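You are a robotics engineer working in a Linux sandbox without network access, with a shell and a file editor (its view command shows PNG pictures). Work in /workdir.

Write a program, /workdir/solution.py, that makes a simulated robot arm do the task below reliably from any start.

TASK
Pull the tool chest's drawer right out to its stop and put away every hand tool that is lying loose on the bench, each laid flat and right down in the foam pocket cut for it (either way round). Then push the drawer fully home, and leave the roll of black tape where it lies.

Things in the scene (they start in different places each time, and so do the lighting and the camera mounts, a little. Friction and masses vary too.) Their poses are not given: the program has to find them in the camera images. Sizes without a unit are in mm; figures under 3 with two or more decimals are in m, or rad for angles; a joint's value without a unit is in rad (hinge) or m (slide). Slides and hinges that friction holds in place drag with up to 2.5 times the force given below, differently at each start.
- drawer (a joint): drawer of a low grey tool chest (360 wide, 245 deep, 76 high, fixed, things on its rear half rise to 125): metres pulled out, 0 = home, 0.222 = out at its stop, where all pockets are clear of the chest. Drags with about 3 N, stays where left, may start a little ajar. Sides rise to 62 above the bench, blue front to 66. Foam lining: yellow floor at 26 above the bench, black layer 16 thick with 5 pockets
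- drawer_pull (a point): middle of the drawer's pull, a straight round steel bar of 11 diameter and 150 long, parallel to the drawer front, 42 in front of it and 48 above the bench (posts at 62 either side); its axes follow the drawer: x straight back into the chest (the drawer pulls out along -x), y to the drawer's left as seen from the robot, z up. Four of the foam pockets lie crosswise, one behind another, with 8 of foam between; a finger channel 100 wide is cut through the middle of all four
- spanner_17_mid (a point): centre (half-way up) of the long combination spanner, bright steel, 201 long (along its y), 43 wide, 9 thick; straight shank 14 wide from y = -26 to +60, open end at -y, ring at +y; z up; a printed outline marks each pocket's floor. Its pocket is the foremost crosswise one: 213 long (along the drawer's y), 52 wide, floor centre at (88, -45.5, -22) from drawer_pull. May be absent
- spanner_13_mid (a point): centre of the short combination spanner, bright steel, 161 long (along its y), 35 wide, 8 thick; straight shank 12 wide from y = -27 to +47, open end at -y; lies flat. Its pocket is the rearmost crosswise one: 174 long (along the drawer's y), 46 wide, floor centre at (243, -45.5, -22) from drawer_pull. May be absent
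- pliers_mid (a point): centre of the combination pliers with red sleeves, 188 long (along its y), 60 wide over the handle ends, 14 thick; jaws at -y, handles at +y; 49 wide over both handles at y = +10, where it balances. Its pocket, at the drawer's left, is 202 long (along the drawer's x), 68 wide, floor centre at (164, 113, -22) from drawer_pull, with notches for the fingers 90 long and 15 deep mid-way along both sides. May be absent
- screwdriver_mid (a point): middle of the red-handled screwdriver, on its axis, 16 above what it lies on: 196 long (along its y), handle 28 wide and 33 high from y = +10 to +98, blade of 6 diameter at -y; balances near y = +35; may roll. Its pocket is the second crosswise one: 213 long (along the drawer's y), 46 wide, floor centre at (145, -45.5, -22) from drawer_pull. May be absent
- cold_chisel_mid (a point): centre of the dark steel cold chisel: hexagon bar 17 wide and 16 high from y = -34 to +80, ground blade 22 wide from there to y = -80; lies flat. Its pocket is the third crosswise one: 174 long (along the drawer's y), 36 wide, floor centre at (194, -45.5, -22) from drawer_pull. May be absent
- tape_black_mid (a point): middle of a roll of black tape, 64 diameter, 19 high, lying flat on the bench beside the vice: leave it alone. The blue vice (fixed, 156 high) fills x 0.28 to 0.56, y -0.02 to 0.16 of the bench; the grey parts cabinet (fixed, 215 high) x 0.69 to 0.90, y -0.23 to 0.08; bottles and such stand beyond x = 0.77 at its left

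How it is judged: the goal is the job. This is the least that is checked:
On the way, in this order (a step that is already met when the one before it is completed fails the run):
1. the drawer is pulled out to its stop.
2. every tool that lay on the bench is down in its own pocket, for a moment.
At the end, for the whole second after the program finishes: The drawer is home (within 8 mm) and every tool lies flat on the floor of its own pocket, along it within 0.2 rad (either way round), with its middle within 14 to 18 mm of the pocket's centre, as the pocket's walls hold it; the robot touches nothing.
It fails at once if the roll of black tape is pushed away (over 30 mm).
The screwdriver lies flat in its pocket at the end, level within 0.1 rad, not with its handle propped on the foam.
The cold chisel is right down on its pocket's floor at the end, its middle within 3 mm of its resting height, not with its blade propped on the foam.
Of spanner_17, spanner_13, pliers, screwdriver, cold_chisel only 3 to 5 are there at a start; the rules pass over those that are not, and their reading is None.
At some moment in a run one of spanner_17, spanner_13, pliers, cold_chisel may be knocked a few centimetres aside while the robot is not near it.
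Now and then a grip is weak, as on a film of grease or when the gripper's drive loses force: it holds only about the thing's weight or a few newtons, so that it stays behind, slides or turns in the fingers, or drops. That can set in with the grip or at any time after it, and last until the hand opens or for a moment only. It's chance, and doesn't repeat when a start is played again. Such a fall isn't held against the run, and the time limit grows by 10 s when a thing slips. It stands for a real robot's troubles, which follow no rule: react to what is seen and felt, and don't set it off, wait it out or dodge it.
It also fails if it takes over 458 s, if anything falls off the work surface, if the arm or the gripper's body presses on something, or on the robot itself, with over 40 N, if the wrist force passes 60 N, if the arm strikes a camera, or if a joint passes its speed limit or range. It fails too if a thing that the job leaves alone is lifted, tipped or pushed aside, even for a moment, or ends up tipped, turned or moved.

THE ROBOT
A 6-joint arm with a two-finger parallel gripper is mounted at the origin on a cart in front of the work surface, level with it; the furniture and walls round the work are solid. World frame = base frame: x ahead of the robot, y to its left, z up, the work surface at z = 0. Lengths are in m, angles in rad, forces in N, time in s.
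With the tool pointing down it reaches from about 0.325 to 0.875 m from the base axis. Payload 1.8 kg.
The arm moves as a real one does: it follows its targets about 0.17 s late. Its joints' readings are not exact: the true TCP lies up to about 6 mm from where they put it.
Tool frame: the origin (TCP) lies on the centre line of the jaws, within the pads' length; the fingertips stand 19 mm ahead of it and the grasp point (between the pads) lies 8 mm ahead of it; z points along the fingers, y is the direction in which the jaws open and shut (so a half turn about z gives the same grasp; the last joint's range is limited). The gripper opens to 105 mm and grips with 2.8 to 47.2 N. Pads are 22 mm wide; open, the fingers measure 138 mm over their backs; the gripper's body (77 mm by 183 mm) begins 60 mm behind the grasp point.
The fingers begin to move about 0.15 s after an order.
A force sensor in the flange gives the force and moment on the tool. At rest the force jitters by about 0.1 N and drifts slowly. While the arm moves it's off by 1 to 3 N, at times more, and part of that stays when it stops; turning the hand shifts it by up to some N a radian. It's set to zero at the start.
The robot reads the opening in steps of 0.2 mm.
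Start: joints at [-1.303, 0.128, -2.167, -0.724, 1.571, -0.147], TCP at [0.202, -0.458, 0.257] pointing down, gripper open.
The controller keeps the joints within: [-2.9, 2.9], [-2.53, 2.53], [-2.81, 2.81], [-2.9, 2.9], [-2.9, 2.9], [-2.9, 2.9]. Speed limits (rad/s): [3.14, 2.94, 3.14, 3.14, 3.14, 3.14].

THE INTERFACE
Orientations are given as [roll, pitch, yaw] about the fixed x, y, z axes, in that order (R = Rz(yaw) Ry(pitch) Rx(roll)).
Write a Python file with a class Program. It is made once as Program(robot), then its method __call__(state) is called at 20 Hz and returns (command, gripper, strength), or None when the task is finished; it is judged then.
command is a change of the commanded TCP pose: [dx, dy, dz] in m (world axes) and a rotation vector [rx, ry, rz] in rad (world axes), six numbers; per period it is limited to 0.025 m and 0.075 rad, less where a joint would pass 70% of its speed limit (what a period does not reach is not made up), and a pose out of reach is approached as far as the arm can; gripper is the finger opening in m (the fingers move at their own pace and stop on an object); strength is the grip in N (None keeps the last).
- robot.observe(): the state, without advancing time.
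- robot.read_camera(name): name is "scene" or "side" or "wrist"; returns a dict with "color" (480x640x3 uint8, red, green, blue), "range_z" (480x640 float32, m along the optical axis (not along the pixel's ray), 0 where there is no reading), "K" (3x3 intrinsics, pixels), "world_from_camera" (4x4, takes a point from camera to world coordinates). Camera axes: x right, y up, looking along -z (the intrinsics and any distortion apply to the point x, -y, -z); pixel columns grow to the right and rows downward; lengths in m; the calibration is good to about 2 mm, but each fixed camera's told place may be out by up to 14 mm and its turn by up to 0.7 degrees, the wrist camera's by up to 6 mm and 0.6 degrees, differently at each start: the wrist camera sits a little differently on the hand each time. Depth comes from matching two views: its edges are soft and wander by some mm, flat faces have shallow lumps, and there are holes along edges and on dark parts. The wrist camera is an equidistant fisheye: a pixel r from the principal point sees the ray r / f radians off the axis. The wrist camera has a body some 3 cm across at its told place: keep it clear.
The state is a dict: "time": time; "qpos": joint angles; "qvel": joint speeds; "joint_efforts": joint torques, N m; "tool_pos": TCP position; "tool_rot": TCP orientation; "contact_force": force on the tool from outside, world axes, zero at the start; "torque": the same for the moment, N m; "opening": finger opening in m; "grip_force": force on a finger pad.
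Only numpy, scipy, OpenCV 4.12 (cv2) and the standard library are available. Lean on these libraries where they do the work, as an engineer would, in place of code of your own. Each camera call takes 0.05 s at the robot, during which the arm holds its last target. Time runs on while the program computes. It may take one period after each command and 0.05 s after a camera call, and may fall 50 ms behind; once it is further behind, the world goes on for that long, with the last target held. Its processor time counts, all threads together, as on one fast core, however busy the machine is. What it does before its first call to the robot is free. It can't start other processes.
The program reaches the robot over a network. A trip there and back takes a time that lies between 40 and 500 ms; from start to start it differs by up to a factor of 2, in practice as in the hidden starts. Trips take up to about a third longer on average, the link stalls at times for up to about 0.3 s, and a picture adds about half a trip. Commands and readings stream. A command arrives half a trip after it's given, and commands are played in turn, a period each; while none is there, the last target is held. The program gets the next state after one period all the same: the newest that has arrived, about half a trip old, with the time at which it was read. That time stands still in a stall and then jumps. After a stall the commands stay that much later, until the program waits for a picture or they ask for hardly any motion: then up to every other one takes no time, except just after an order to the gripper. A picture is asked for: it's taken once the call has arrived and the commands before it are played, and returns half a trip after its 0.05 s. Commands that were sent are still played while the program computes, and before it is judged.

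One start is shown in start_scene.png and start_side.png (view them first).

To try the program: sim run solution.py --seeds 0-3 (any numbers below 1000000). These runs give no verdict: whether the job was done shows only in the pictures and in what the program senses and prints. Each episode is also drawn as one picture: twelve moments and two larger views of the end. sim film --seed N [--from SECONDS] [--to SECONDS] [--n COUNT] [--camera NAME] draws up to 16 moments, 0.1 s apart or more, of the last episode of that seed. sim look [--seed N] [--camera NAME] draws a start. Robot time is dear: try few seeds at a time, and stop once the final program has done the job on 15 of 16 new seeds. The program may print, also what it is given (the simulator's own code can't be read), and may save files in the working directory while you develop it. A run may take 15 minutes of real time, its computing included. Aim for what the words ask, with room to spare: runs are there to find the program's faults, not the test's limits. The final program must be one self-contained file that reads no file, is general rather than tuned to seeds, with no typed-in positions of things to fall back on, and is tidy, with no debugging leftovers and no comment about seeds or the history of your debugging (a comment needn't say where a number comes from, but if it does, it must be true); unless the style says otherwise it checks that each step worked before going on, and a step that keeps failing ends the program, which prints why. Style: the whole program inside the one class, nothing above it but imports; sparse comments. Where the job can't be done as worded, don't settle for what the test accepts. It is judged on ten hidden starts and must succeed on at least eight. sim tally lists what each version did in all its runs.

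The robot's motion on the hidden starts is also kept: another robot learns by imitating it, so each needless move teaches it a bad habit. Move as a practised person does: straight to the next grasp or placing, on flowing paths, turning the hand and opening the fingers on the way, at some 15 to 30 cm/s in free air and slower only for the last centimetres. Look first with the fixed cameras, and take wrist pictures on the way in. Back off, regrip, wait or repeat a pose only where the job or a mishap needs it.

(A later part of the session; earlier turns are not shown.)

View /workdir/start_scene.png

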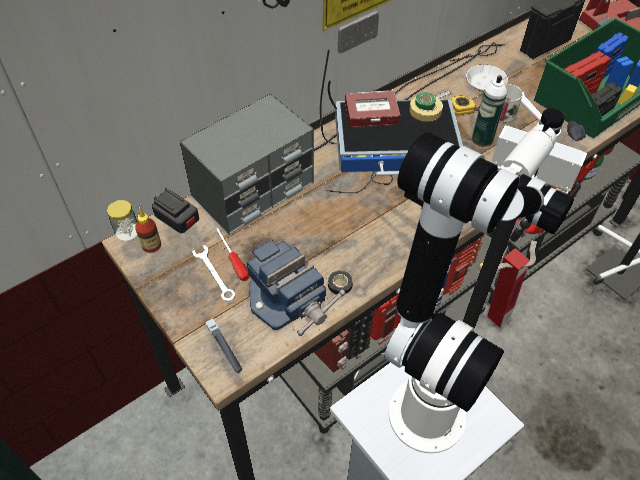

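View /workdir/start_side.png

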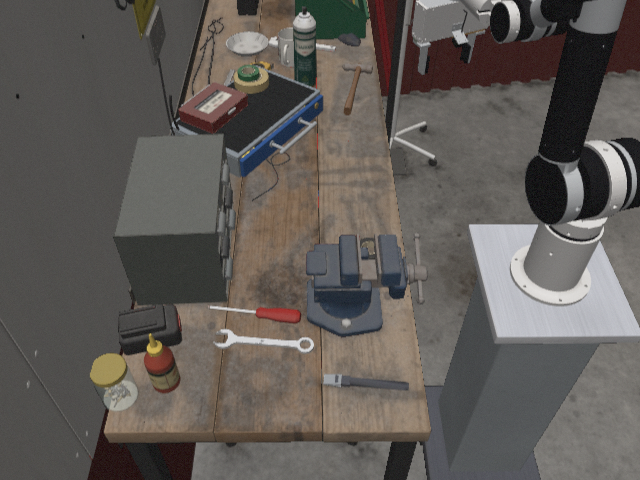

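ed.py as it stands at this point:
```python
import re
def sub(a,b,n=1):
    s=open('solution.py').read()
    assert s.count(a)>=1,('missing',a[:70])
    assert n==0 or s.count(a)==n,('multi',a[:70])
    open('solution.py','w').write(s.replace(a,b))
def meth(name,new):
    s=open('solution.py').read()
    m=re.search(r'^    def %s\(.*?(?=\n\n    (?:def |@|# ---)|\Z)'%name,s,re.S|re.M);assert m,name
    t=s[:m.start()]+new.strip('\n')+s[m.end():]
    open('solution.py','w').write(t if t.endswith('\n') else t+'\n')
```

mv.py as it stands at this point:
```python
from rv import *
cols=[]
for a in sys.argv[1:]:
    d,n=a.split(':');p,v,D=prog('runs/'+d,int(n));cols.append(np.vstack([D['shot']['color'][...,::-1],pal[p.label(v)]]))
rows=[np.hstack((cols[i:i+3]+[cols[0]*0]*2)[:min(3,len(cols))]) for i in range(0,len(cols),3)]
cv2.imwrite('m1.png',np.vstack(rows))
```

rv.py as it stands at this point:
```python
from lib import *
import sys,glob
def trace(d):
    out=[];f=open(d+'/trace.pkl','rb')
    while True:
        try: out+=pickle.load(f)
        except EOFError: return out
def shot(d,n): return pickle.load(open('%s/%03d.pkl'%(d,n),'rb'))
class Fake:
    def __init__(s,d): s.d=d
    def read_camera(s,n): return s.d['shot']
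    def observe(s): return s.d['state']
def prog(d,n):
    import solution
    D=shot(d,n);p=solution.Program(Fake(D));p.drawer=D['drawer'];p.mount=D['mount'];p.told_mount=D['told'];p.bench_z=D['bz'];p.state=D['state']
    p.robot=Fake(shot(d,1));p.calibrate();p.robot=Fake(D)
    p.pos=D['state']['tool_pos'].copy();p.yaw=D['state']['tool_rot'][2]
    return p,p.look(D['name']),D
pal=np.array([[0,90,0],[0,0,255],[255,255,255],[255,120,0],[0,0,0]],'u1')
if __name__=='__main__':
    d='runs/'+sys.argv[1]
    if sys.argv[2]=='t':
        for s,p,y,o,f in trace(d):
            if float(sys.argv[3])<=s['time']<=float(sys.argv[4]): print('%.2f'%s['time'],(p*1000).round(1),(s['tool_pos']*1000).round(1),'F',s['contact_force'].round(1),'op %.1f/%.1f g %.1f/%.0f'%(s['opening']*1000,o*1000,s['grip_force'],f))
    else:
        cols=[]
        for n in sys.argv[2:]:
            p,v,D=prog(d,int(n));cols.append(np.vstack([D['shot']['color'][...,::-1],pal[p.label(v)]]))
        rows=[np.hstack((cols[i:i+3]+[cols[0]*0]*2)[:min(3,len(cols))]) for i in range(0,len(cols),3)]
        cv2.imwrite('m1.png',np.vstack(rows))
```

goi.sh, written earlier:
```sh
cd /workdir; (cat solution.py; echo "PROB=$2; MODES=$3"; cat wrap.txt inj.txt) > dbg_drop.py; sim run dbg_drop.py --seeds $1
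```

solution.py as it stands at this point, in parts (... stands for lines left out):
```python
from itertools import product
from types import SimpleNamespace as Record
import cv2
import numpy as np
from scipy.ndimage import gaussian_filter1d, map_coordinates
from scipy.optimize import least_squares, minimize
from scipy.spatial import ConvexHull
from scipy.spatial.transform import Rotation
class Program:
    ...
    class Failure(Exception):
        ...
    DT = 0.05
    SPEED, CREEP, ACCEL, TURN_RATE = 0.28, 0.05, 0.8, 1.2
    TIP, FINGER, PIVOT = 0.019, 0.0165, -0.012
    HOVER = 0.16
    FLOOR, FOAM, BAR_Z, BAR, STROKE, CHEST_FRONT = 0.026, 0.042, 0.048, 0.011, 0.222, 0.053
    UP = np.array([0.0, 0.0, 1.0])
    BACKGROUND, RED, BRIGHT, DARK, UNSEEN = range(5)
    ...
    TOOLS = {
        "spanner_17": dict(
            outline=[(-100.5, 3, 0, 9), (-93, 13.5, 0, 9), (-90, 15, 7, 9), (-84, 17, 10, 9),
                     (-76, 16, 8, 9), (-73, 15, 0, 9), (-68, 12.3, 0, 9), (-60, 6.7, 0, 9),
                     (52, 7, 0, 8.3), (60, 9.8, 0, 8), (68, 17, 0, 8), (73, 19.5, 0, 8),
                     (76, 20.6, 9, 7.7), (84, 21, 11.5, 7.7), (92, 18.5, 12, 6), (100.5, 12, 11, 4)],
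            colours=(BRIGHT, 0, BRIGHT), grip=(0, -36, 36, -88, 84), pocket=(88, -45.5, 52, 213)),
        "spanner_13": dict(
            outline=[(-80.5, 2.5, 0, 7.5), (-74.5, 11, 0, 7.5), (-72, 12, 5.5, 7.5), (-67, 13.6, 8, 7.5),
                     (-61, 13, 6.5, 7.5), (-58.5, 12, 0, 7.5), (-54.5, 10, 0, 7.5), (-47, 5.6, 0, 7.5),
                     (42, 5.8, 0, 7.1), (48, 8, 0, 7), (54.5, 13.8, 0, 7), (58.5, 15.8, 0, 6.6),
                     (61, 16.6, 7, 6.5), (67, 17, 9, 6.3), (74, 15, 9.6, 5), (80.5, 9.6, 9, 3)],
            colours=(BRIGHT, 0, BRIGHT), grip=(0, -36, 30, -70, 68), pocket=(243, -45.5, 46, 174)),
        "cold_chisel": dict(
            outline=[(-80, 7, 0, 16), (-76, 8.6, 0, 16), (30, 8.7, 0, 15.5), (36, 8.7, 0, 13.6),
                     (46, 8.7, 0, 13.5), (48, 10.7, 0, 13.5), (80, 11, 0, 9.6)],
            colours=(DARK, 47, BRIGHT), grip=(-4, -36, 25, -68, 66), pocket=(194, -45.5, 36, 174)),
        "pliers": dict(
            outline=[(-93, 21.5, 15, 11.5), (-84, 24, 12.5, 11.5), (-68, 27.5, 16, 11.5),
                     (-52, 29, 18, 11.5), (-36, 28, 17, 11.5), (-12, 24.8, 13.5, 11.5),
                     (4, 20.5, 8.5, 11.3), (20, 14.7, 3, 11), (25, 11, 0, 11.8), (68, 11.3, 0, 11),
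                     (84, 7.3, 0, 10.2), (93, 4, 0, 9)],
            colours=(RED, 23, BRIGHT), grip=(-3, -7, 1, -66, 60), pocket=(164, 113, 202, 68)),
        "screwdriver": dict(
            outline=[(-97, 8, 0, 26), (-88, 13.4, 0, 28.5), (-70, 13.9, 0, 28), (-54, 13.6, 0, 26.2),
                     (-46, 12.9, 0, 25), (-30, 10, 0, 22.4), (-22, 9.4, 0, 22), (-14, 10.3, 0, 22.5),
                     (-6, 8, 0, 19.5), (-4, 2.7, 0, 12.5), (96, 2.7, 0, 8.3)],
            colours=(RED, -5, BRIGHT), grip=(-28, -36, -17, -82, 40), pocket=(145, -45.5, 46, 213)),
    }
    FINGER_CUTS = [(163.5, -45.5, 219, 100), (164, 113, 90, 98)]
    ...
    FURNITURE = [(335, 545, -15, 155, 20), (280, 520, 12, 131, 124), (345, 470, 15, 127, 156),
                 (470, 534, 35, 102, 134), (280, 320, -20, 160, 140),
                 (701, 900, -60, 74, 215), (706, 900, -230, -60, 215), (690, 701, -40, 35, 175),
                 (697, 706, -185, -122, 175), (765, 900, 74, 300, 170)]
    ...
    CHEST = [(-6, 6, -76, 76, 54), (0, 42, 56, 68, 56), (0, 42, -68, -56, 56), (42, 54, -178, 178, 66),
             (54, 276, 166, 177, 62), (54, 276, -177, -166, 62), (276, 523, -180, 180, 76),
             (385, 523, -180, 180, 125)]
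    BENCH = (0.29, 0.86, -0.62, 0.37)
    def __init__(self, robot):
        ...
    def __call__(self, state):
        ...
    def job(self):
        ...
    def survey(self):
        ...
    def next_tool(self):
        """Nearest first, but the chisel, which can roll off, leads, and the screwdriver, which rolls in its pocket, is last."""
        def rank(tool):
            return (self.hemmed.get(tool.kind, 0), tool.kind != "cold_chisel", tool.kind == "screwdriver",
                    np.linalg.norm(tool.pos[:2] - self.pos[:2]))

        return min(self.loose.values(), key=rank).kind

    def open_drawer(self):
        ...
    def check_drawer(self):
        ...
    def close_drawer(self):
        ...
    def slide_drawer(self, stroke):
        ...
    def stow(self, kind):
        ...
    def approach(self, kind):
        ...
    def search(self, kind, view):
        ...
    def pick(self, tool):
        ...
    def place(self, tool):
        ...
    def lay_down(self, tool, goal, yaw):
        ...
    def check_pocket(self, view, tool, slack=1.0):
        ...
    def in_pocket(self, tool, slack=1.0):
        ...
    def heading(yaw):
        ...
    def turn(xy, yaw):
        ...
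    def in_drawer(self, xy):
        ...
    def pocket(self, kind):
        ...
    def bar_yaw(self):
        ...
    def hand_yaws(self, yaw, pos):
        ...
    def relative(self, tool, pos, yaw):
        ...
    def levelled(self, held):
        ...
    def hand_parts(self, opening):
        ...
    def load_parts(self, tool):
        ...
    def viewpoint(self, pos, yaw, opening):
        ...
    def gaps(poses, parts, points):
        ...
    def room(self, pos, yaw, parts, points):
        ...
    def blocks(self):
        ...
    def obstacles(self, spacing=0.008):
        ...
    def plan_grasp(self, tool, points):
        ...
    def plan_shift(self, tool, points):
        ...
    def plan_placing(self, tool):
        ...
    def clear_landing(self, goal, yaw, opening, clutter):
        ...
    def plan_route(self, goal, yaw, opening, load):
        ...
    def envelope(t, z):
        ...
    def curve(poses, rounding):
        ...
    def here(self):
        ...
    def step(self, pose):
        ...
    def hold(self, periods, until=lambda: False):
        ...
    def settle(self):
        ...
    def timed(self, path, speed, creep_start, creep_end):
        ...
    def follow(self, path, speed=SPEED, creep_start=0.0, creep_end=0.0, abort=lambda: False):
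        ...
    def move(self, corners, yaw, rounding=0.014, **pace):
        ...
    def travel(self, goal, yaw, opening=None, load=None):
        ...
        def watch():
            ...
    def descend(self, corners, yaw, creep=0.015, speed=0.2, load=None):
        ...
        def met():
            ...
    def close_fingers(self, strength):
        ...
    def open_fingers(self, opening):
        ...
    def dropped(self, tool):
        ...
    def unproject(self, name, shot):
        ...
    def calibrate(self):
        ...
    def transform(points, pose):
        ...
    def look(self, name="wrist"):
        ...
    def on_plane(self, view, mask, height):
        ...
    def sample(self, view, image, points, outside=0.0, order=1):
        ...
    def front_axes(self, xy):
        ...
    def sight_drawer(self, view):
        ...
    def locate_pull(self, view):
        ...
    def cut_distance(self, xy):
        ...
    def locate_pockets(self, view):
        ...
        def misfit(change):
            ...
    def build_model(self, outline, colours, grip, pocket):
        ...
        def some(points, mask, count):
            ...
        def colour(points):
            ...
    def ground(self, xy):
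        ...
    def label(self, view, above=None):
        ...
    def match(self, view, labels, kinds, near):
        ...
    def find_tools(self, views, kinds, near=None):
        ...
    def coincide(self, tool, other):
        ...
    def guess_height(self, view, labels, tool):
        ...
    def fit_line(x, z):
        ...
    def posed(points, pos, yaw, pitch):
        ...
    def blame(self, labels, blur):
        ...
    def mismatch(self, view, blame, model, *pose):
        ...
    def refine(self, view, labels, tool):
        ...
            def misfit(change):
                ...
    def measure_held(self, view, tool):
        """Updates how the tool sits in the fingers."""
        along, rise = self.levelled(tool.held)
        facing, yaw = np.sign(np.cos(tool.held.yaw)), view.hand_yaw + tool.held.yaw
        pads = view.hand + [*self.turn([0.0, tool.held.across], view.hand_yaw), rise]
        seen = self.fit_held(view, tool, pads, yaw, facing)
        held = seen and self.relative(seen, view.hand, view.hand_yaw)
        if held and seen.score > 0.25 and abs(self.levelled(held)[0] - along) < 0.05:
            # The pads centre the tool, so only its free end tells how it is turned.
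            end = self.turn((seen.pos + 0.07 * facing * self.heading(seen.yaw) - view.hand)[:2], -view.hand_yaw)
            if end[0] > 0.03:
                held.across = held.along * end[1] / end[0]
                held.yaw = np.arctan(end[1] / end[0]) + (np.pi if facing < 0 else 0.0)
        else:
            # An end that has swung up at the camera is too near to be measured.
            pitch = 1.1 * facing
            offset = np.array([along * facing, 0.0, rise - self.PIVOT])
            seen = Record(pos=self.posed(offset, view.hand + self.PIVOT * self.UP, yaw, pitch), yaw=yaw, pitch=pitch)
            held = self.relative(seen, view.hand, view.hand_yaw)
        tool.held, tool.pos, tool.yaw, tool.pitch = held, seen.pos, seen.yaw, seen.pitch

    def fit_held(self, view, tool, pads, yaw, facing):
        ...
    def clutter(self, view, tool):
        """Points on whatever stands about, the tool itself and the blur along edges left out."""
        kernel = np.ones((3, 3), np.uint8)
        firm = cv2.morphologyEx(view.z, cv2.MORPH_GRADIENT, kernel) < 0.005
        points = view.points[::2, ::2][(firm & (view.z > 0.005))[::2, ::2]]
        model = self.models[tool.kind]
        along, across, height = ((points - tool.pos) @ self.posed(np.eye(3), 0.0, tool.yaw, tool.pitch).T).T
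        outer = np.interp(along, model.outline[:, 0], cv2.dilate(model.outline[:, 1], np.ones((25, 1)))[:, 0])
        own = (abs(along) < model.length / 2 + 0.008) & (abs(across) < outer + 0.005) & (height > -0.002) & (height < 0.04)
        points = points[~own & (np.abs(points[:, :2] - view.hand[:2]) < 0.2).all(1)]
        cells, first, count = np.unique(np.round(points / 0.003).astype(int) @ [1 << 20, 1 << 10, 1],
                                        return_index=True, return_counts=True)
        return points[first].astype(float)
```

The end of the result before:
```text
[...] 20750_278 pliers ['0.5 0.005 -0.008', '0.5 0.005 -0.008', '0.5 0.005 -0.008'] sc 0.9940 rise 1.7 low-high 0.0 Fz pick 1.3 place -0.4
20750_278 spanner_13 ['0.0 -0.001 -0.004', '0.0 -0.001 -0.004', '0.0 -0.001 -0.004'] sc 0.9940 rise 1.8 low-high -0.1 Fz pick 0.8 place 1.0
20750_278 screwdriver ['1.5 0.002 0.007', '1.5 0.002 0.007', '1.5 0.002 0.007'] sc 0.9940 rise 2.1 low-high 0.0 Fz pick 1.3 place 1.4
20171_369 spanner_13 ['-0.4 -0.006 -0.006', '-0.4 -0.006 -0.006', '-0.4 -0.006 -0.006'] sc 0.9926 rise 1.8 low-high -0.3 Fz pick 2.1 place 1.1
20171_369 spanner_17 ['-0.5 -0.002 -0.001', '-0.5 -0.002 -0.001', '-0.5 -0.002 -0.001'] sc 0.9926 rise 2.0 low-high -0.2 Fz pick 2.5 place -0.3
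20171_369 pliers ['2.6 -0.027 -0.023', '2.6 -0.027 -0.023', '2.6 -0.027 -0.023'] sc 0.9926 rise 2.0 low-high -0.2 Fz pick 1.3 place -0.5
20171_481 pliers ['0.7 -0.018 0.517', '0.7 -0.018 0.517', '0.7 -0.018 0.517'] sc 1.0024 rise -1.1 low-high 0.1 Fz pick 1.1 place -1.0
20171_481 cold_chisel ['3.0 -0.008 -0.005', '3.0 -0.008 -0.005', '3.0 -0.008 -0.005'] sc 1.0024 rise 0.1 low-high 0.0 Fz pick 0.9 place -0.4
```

```bash
cd /workdir && cat > e.py <<'E'
from ed import *
sub("            pitch = 1.1 * facing\n","            pitch = seen.pitch if seen and abs(seen.pitch) > 0.5 else 1.1 * facing\n")
sub('''        cells, first, count = np.unique(np.round(points / 0.003).astype(int) @ [1 << 20, 1 << 10, 1],
                                        return_index=True, return_counts=True)
''','''        _, first = np.unique(np.round(points / 0.003).astype(int) @ [1 << 20, 1 << 10, 1], return_index=True)
''')
sub('''"""Nearest first, but the chisel, which can roll off, leads, and the screwdriver, which rolls in its pocket, is last."""''',
'''"""The chisel first, as it can roll off; the screwdriver last, as it rolls in its pocket; else the nearest."""''')
E
python3 e.py; awk 'length>120{print FILENAME":"FNR": "length": "$0}' solution.py; python3 -m pyflakes solution.py; sh goi.sh 12-13 0.6 "['weak']"
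```

```text
solution.py:228: 121:         spots = [self.loose[kind].pos, (0.52, 0.05), self.drawer.pos + 0.1 * self.heading(self.drawer.yaw), (0.45, 0.22)]
solution.py:360: 121:         """Fingers, body, rear bracket and camera as upright prisms about the TCP: x from, x to, y from, y to, bottom."""
solution.py:393: 124:         points = points[(np.abs(points[:, :2] - pos[:2]) < 0.2).all(1) & (points[:, 2] > pos[2] + parts[:, 4].min() - 0.05)]
solution.py:445: 131:         regrasp = self.here() + (tool.held.along + self.models[tool.kind].grip[0] * np.cos(tool.held.yaw)) * self.heading(self.yaw)
solution.py:451: 123:                     and all(min(self.room(p, self.yaw, hand, points) - 0.003, self.room(p, self.yaw, load, points)) > 0.001
solution.py:487: 128:             for x, (aside, early) in product((0.62, 0.56), ((0.0, 0.3), (0.0, 0.0), (0.06, 0.0), (0.08, -0.07), (0.13, -0.07))):
solution.py:501: 127:             near[5:, cabinet] &= beside < beside[..., 0].min(initial=1) - 0.002 + 0.15 * np.linalg.norm(xy - start[:2], axis=1)
solution.py:604: 132:         if (yield from self.move(corners, yaw, speed=speed, creep_end=creep, abort=lambda: met() or (load and self.dropped(load)))):
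solution.py:632: 123:             tool.pos = np.array([*(self.state["tool_pos"][:2] + self.turn([tool.held.along, tool.held.across], yaw)), 0.0])
solution.py:792: 125:         edge = floor & (cv2.erode(view.yellow.astype(np.uint8), kernel) == 0) & (cv2.dilate(black, kernel, iterations=2) > 0)
solution.py:829: 123:         marks = np.vstack([some(waist, (inside > 1.5) & (inside < 5), 90), some(waist, (outside > 4) & (outside < 9), 70)])
solution.py:951: 121:         dx, dz, x0, z0 = cv2.fitLine(np.column_stack([x, z]).astype(np.float32) * 1000, cv2.DIST_L1, 0, 0.01, 1e-3)[:, 0]
solution.py:1043: 123:         own = (abs(along) < model.length / 2 + 0.008) & (abs(across) < outer + 0.005) & (height > -0.002) & (height < 0.04)
seed 12: ran (65.58 s, 1.97 s of it while the program computed)
  peaks (forces smoothed over 0.04 s; joint_speed as a share of its limit): {'wrist_N': 21.81, 'joint_speed': 0.39}
  printed:
    /workdir/runs/21859_356
    1.5 #3 found spanner_17(634 259 0.0 y0.084 p0.000 s0.90) cold_chisel(642 100 0.0 y0.098 p0.000 s0.89) screwdriver(620 192 0.0 y0.054 p0.000 s0.89) spanner_13(574 -84 0.0 y-0.054 p0.000 s0.89)
    4.9 #4 pull [ 543.1 -397.6] d [ -6.8 -11.9] -0.686 ajar 10.1
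    9.7 #4 slide -211.9 moved 212.9 open 18.5 True
    12.8 #5 found cold_chisel(640 93 0.3 y0.107 p0.007 s0.99)
    15.0 #5 pick True st -4 room 10 w 17.4 op 16.7 tip 1.8 bz -3.2
    15.6 #5 INJECT weak [0.635 0.092 0.131]
    16.0 #5 WEAK 2.8
    18.9 #6 held d along -0.9 across -0.0 rise 0.2 yaw -0.002 pitch -0.001 op 16.7 drawer 0.6 -1.6 0.001
    21.0 #7 check cold_chisel ok al -0.6 ac 0.1 z 0.3 yaw -0.002 p 0.006 s 0.81
    24.0 #8 found spanner_13(594 -89 -0.1 y-0.054 p0.008 s0.92)
    26.2 #8 pick True st 0 room 19 w 11.5 op 10.7 tip 1.5 bz -2.8
    29.2 #9 held d along -0.5 across 0.0 rise 0.1 yaw -0.003 pitch 0.001 op 10.7 drawer 0.0 1.1 0.001
    31.4 #10 check spanner_13 ok al -1.2 ac 0.8 z -0.1 yaw 0.005 p 0.007 s 0.74
    35.7 #11 found spanner_17(664 261 -0.1 y0.055 p0.009 s0.90)
    37.8 #11 pick True st 0 room 18 w 13.8 op 13.7 tip 1.5 bz -3.5
    40.8 #11 INJECT weak [ 0.522 -0.184  0.182]
    41.2 #11 WEAK 2.8
    42.3 #12 held d along 0.6 across -0.0 rise 0.2 yaw -0.003 pitch -0.001 op 13.7 drawer 0.6 -0.1 -0.001
    44.4 #13 check spanner_17 ok al 0.8 ac 2.3 z -0.1 yaw 0.007 p 0.008 s 0.70
    48.1 #14 found screwdriver(617 186 0.6 y0.053 p0.009 s0.98)
    50.1 #14 pick True st -28 room 30 w 23.1 op 24.9 tip 2.0 bz -3.1
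    54.2 #15 held d along 1.3 across 0.0 rise 0.4 yaw 0.002 pitch 0.009 op 24.9 drawer -0.4 0.2 -0.001
    56.3 #16 check screwdriver ok al 0.5 ac 0.2 z 0.9 yaw 0.004 p 0.012 s 0.82
    58.1 #17 check cold_chisel ok al -1.3 ac 0.6 z 0.2 yaw 0.001 p 0.009 s 0.79
    58.1 #17 check spanner_13 ok al -1.7 ac -0.1 z -0.6 yaw -0.002 p 0.014 s 0.84
    58.1 #17 check spanner_17 ok al 0.4 ac 1.9 z -0.2 yaw -0.002 p 0.011 s 0.71
    58.1 #17 check screwdriver ok al 0.8 ac 0.4 z 0.3 yaw 0.006 p 0.006 s 0.72
    62.7 #17 slide 222.0 moved 222.3 open 15.1 True
    64.1 #18 pull [ 550.8 -403.9] d [-0.5  1.4] -0.685 ajar -0.0
    Put away: cold_chisel, spanner_13, spanner_17, screwdriver.
seed 13: stopped at 63.46 s: the force at the wrist passed 60 N (63.46 s, 2.33 s of it while the program computed)
  peaks (forces smoothed over 0.04 s; joint_speed as a share of its limit): {'wrist_N': 60.25, 'joint_speed': 0.39}
  printed:
    /workdir/runs/21859_983
    1.0 #3 found screwdriver(425 283 0.0 y-0.000 p0.000 s0.95) spanner_13(627 171 0.0 y-0.012 p0.000 s0.94) pliers(646 254 0.0 y-0.105 p0.000 s0.91) cold_chisel(639 87 0.0 y0.108 p0.000 s0.86)
    4.3 #4 pull [ 562.  -406.7] d [5.2 9.3] -0.675 ajar 2.1
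    9.0 #4 slide -219.9 moved 221.2 open 14.9 True
    11.8 #5 found cold_chisel(638 92 0.3 y0.124 p0.007 s1.00)
    13.8 #5 pick True st -4 room 10 w 17.4 op 16.7 tip 1.8 bz -2.5
    16.1 #5 INJECT weak [ 0.568 -0.208  0.174]
    16.4 #5 WEAK 2.8
    17.5 #6 held d along -1.0 across -0.0 rise -3.5 yaw -0.007 pitch -0.002 op 16.7 drawer 1.7 -1.1 0.001
    19.4 #7 check cold_chisel ok al -2.1 ac -0.0 z 0.3 yaw -0.005 p 0.007 s 0.84
    23.3 #8 found spanner_13(626 176 -0.2 y-0.008 p0.008 s0.91)
    25.4 #8 pick True st 0 room 21 w 11.5 op 10.5 tip 1.4 bz -2.8
    27.3 #8 INJECT weak [ 0.583 -0.112  0.177]
    27.6 #8 WEAK 2.8
    29.2 #9 held d along -0.4 across 0.0 rise -0.1 yaw -0.011 pitch -0.003 op 10.5 drawer -0.2 -0.0 -0.000
    31.1 #10 check spanner_13 ok al 0.2 ac 0.3 z -0.1 yaw 0.004 p 0.007 s 0.73
    35.1 #11 found pliers(661 254 0.5 y-0.099 p-0.000 s0.85)
    37.1 #11 pick True st -3 room 23 w 50.0 op 47.0 tip 2.0 bz -3.0
    39.6 #11 INJECT weak [ 0.574 -0.127  0.19 ]
    40.0 #11 WEAK 2.7
    41.0 #12 DROPPED pliers [ 0.578 -0.176  0.   ]
    42.1 #13 found
    42.1 #13 SEARCH pliers
    42.1 #13 found pliers(535 -287 45.5 y-1.768 p-0.183 s0.69)
    44.2 #14 found pliers(534 -288 45.2 y-1.788 p-0.185 s0.85)
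    46.5 #14 pick True st -3 room 7 w 50.0 op 47.0 tip 49.5 bz -2.5
    48.5 #15 held d along 8.7 across -0.0 rise 10.9 yaw 0.000 pitch 1.100 op 47.0 drawer 0.6 0.1 -0.000
    48.5 #15 landing raised 60.0
    49.9 #15 WEAK 11.7
    52.2 #16 check pliers BAD al -5.5 ac -0.4 z 22.3 yaw 0.016 p -0.192 s 0.76
    53.0 #17 check pliers ok al -6.9 ac -0.8 z 0.4 yaw 0.012 p -0.001 s 0.92
    56.2 #18 found screwdriver(424 287 0.9 y0.009 p0.011 s0.89)
    58.0 #18 pick True st -28 room 50 w 23.1 op 25.1 tip 2.2 bz -1.7
    59.7 #18 INJECT weak [0.567 0.079 0.2  ]
    60.0 #18 WEAK 2.6
    62.3 #19 held d along 6.5 across 2.3 rise 48.5 yaw 0.067 pitch 1.002 op 25.1 drawer -0.1 0.7 -0.001
    62.3 #19 landing raised 4.1
seed 12 drawn, picture: /workdir/pics/film_34_12.png
seed 13 drawn, picture: /workdir/pics/film_34_13.png
2 run
```

```bash
cd /workdir && python3 mv.py 21859_983:14 21859_983:15 21859_983:19; python3 rv.py 21859_983 t 62.2 64; sim film --seed 13 --from 62.3 --to 63.5 --n 6 --camera side
```

View /workdir/m1.png

```text
62.38 [ 456.3 -420.6  166.1] [ 458.8 -417.4  168.9] F [ 4.1 -3.3 -0.7] op 25.1/0.0 g 39.6/40
62.43 [ 453.7 -423.6  163.4] [ 458.8 -417.5  168.7] F [ 4.  -3.1 -0.8] op 25.1/0.0 g 39.6/40
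62.48 [ 450.  -427.8  159.6] [ 458.8 -417.6  168.7] F [ 4.1 -3.1 -0.5] op 25.1/0.0 g 39.6/40
62.54 [ 445.2 -433.3  154.6] [ 458.8 -417.7  168.6] F [ 4.1 -3.1 -0.7] op 25.1/0.0 g 39.6/40
62.58 [ 440.1 -439.2  148.8] [ 458.8 -417.7  168.5] F [ 4.3 -3.1 -0.7] op 25.1/0.0 g 39.6/40
62.64 [ 435.5 -444.5  142.5] [ 458.6 -417.9  168.3] F [ 4.5 -3.5 -0.7] op 25.1/0.0 g 39.6/40
62.69 [ 432.4 -448.   136.1] [ 458.3 -418.2  168. ] F [ 4.3 -3.4 -0.2] op 25.1/0.0 g 39.6/40
62.74 [ 430.6 -450.1  128.7] [ 457.4 -418.9  167. ] F [ 4.1 -3.4 -0.6] op 25.1/0.0 g 39.6/40
picture: /workdir/pics/part_1_13.png
```

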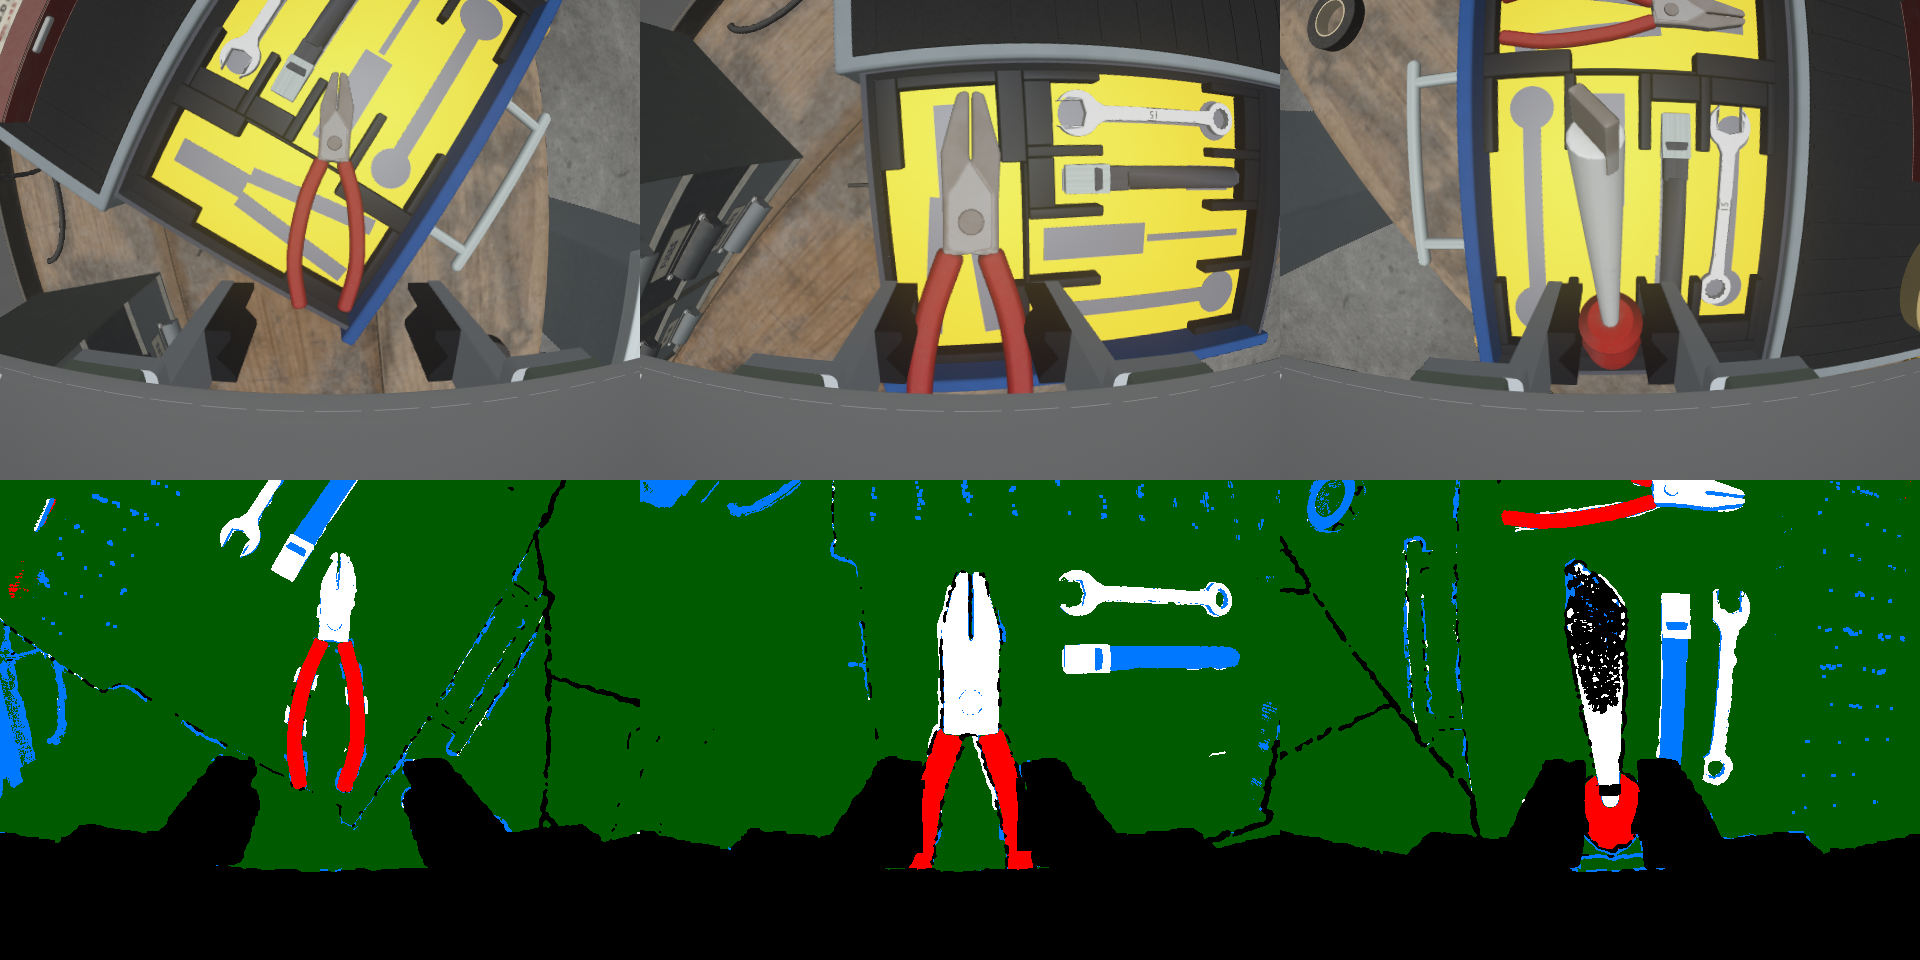

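View /workdir/pics/part_1_13.png

```bash
cd /workdir && cat > q2.py <<'E'
from rv import *
from types import SimpleNamespace as R
import solution
r0=solution.Program.refine
def rf(s,v,l,t):
    r=r0(s,v,l,t);print('  start',((t.pos-v.hand)*1000).round(),round(t.pitch,2),'->',((r.pos-v.hand)*1000).round(),round(r.pitch,2),'score %.2f'%r.score);return r
solution.Program.refine=rf
for d,n,k,al,pt in (('21859_983',15,'pliers',3,-.185),('21859_983',15,'pliers',3,0),('21859_983',19,'screwdriver',28,0),('21356_983',18,'screwdriver',28,0),('21356_983',12,'pliers',3,0)):
    p,v,D=prog('runs/'+d,n)
    t=R(kind=k,held=R(along=al/1000,across=0,rise=-.023,yaw=0,pitch=pt));p.measure_held(v,t);h=t.held
    print(k,h,np.round(p.levelled(h),4))
    lab=p.label(v,above=v.hand[2]-.085);P=v.points[lab==p.RED]-v.hand
    a,c=p.turn(P[:,:2],-v.hand_yaw).T;m=abs(c)<.03
    print('  red along',np.percentile(a[m],[5,50,95]).round(3),'z',np.percentile(P[m,2],[5,50,95]).round(3))
E
python3 q2.py
```

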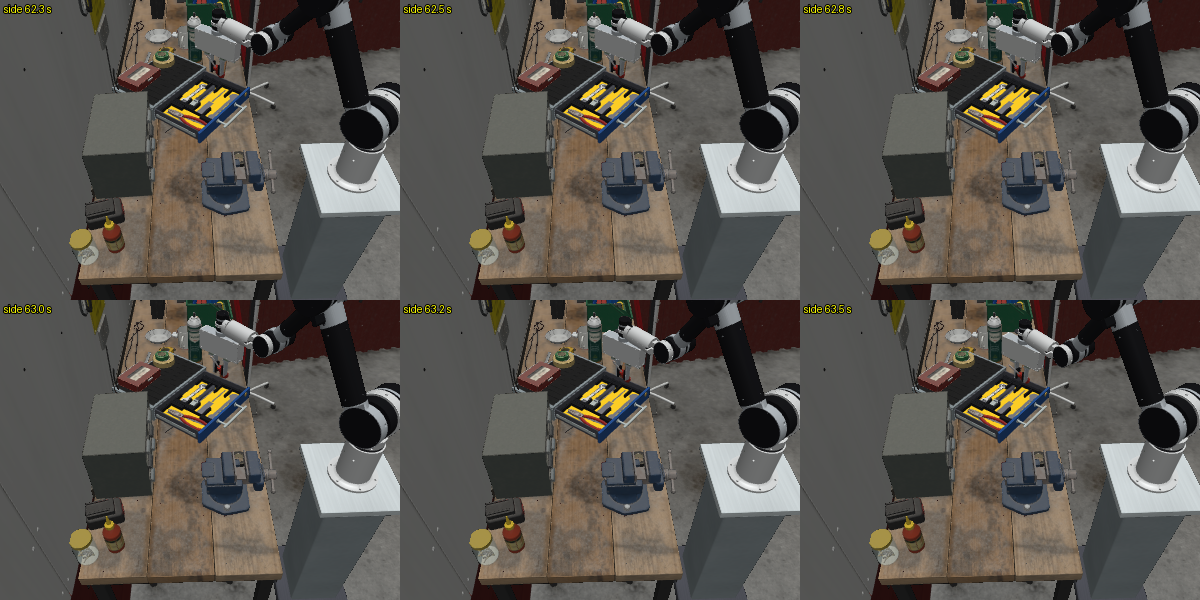

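```text
  start [ 47. -43. -34.] -0.18 -> [ 43. -51. -39.] -0.23 score 0.00
pliers namespace(along=np.float64(0.011399576706168871), across=np.float64(-1.5522684447292607e-17), rise=np.float64(-0.012222824864348891), yaw=np.float64(0.0), pitch=np.float64(1.1), sag=0.0) [ 0.005  -0.0223]
  red along [-0.033  0.002  0.021] z [-0.022 -0.013 -0.004]
  start [ 46. -42. -40.] -0.26 -> [-173.   25.  -25.] -0.21 score 0.30
pliers namespace(along=np.float64(0.011164069324952538), across=np.float64(-1.1842650237204461e-17), rise=np.float64(-0.014315935255497042), yaw=np.float64(0.0), pitch=np.float64(1.1), sag=0.0) [ 0.003 -0.023]
  red along [-0.033  0.002  0.021] z [-0.022 -0.013 -0.004]
  start [24. 29. 25.] 0.91 -> [19. 28. 27.] 1.0 score 0.70
screwdriver namespace(along=np.float64(0.03386175395738959), across=np.float64(0.002435164131322589), rise=np.float64(0.027414143553737502), yaw=np.float64(0.07179129269470116), pitch=np.float64(1.0036005991133532), sag=0.0) [ 0.0514 -0.0194]
  red along [-0.028  0.006  0.015] z [-0.015  0.016  0.02 ]
  start [21. 26. 22.] 0.92 -> [17. 24. 24.] 0.99 score 0.64
screwdriver namespace(along=np.float64(0.029586031452464315), across=np.float64(0.002295656761773691), rise=np.float64(0.023856082034742376), yaw=np.float64(0.07743743030141038), pitch=np.float64(0.987200543201078), sag=0.0) [ 0.0462 -0.0169]
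  red along [-0.027  0.005  0.014] z [-0.016  0.017  0.02 ]
  start [-6.  5. -5.] -1.18 -> [-15.  11. -15.] -1.13 score 0.28
pliers namespace(along=np.float64(-0.018406062580782798), across=np.float64(-0.0011074598644358808), rise=np.float64(-0.015419363713380624), yaw=np.float64(0.06009576144709343), pitch=np.float64(-1.1349935453463342), sag=0.0) [-0.0047 -0.0301]
  red along [-0.021 -0.006  0.004] z [-0.041 -0.02   0.007]
```

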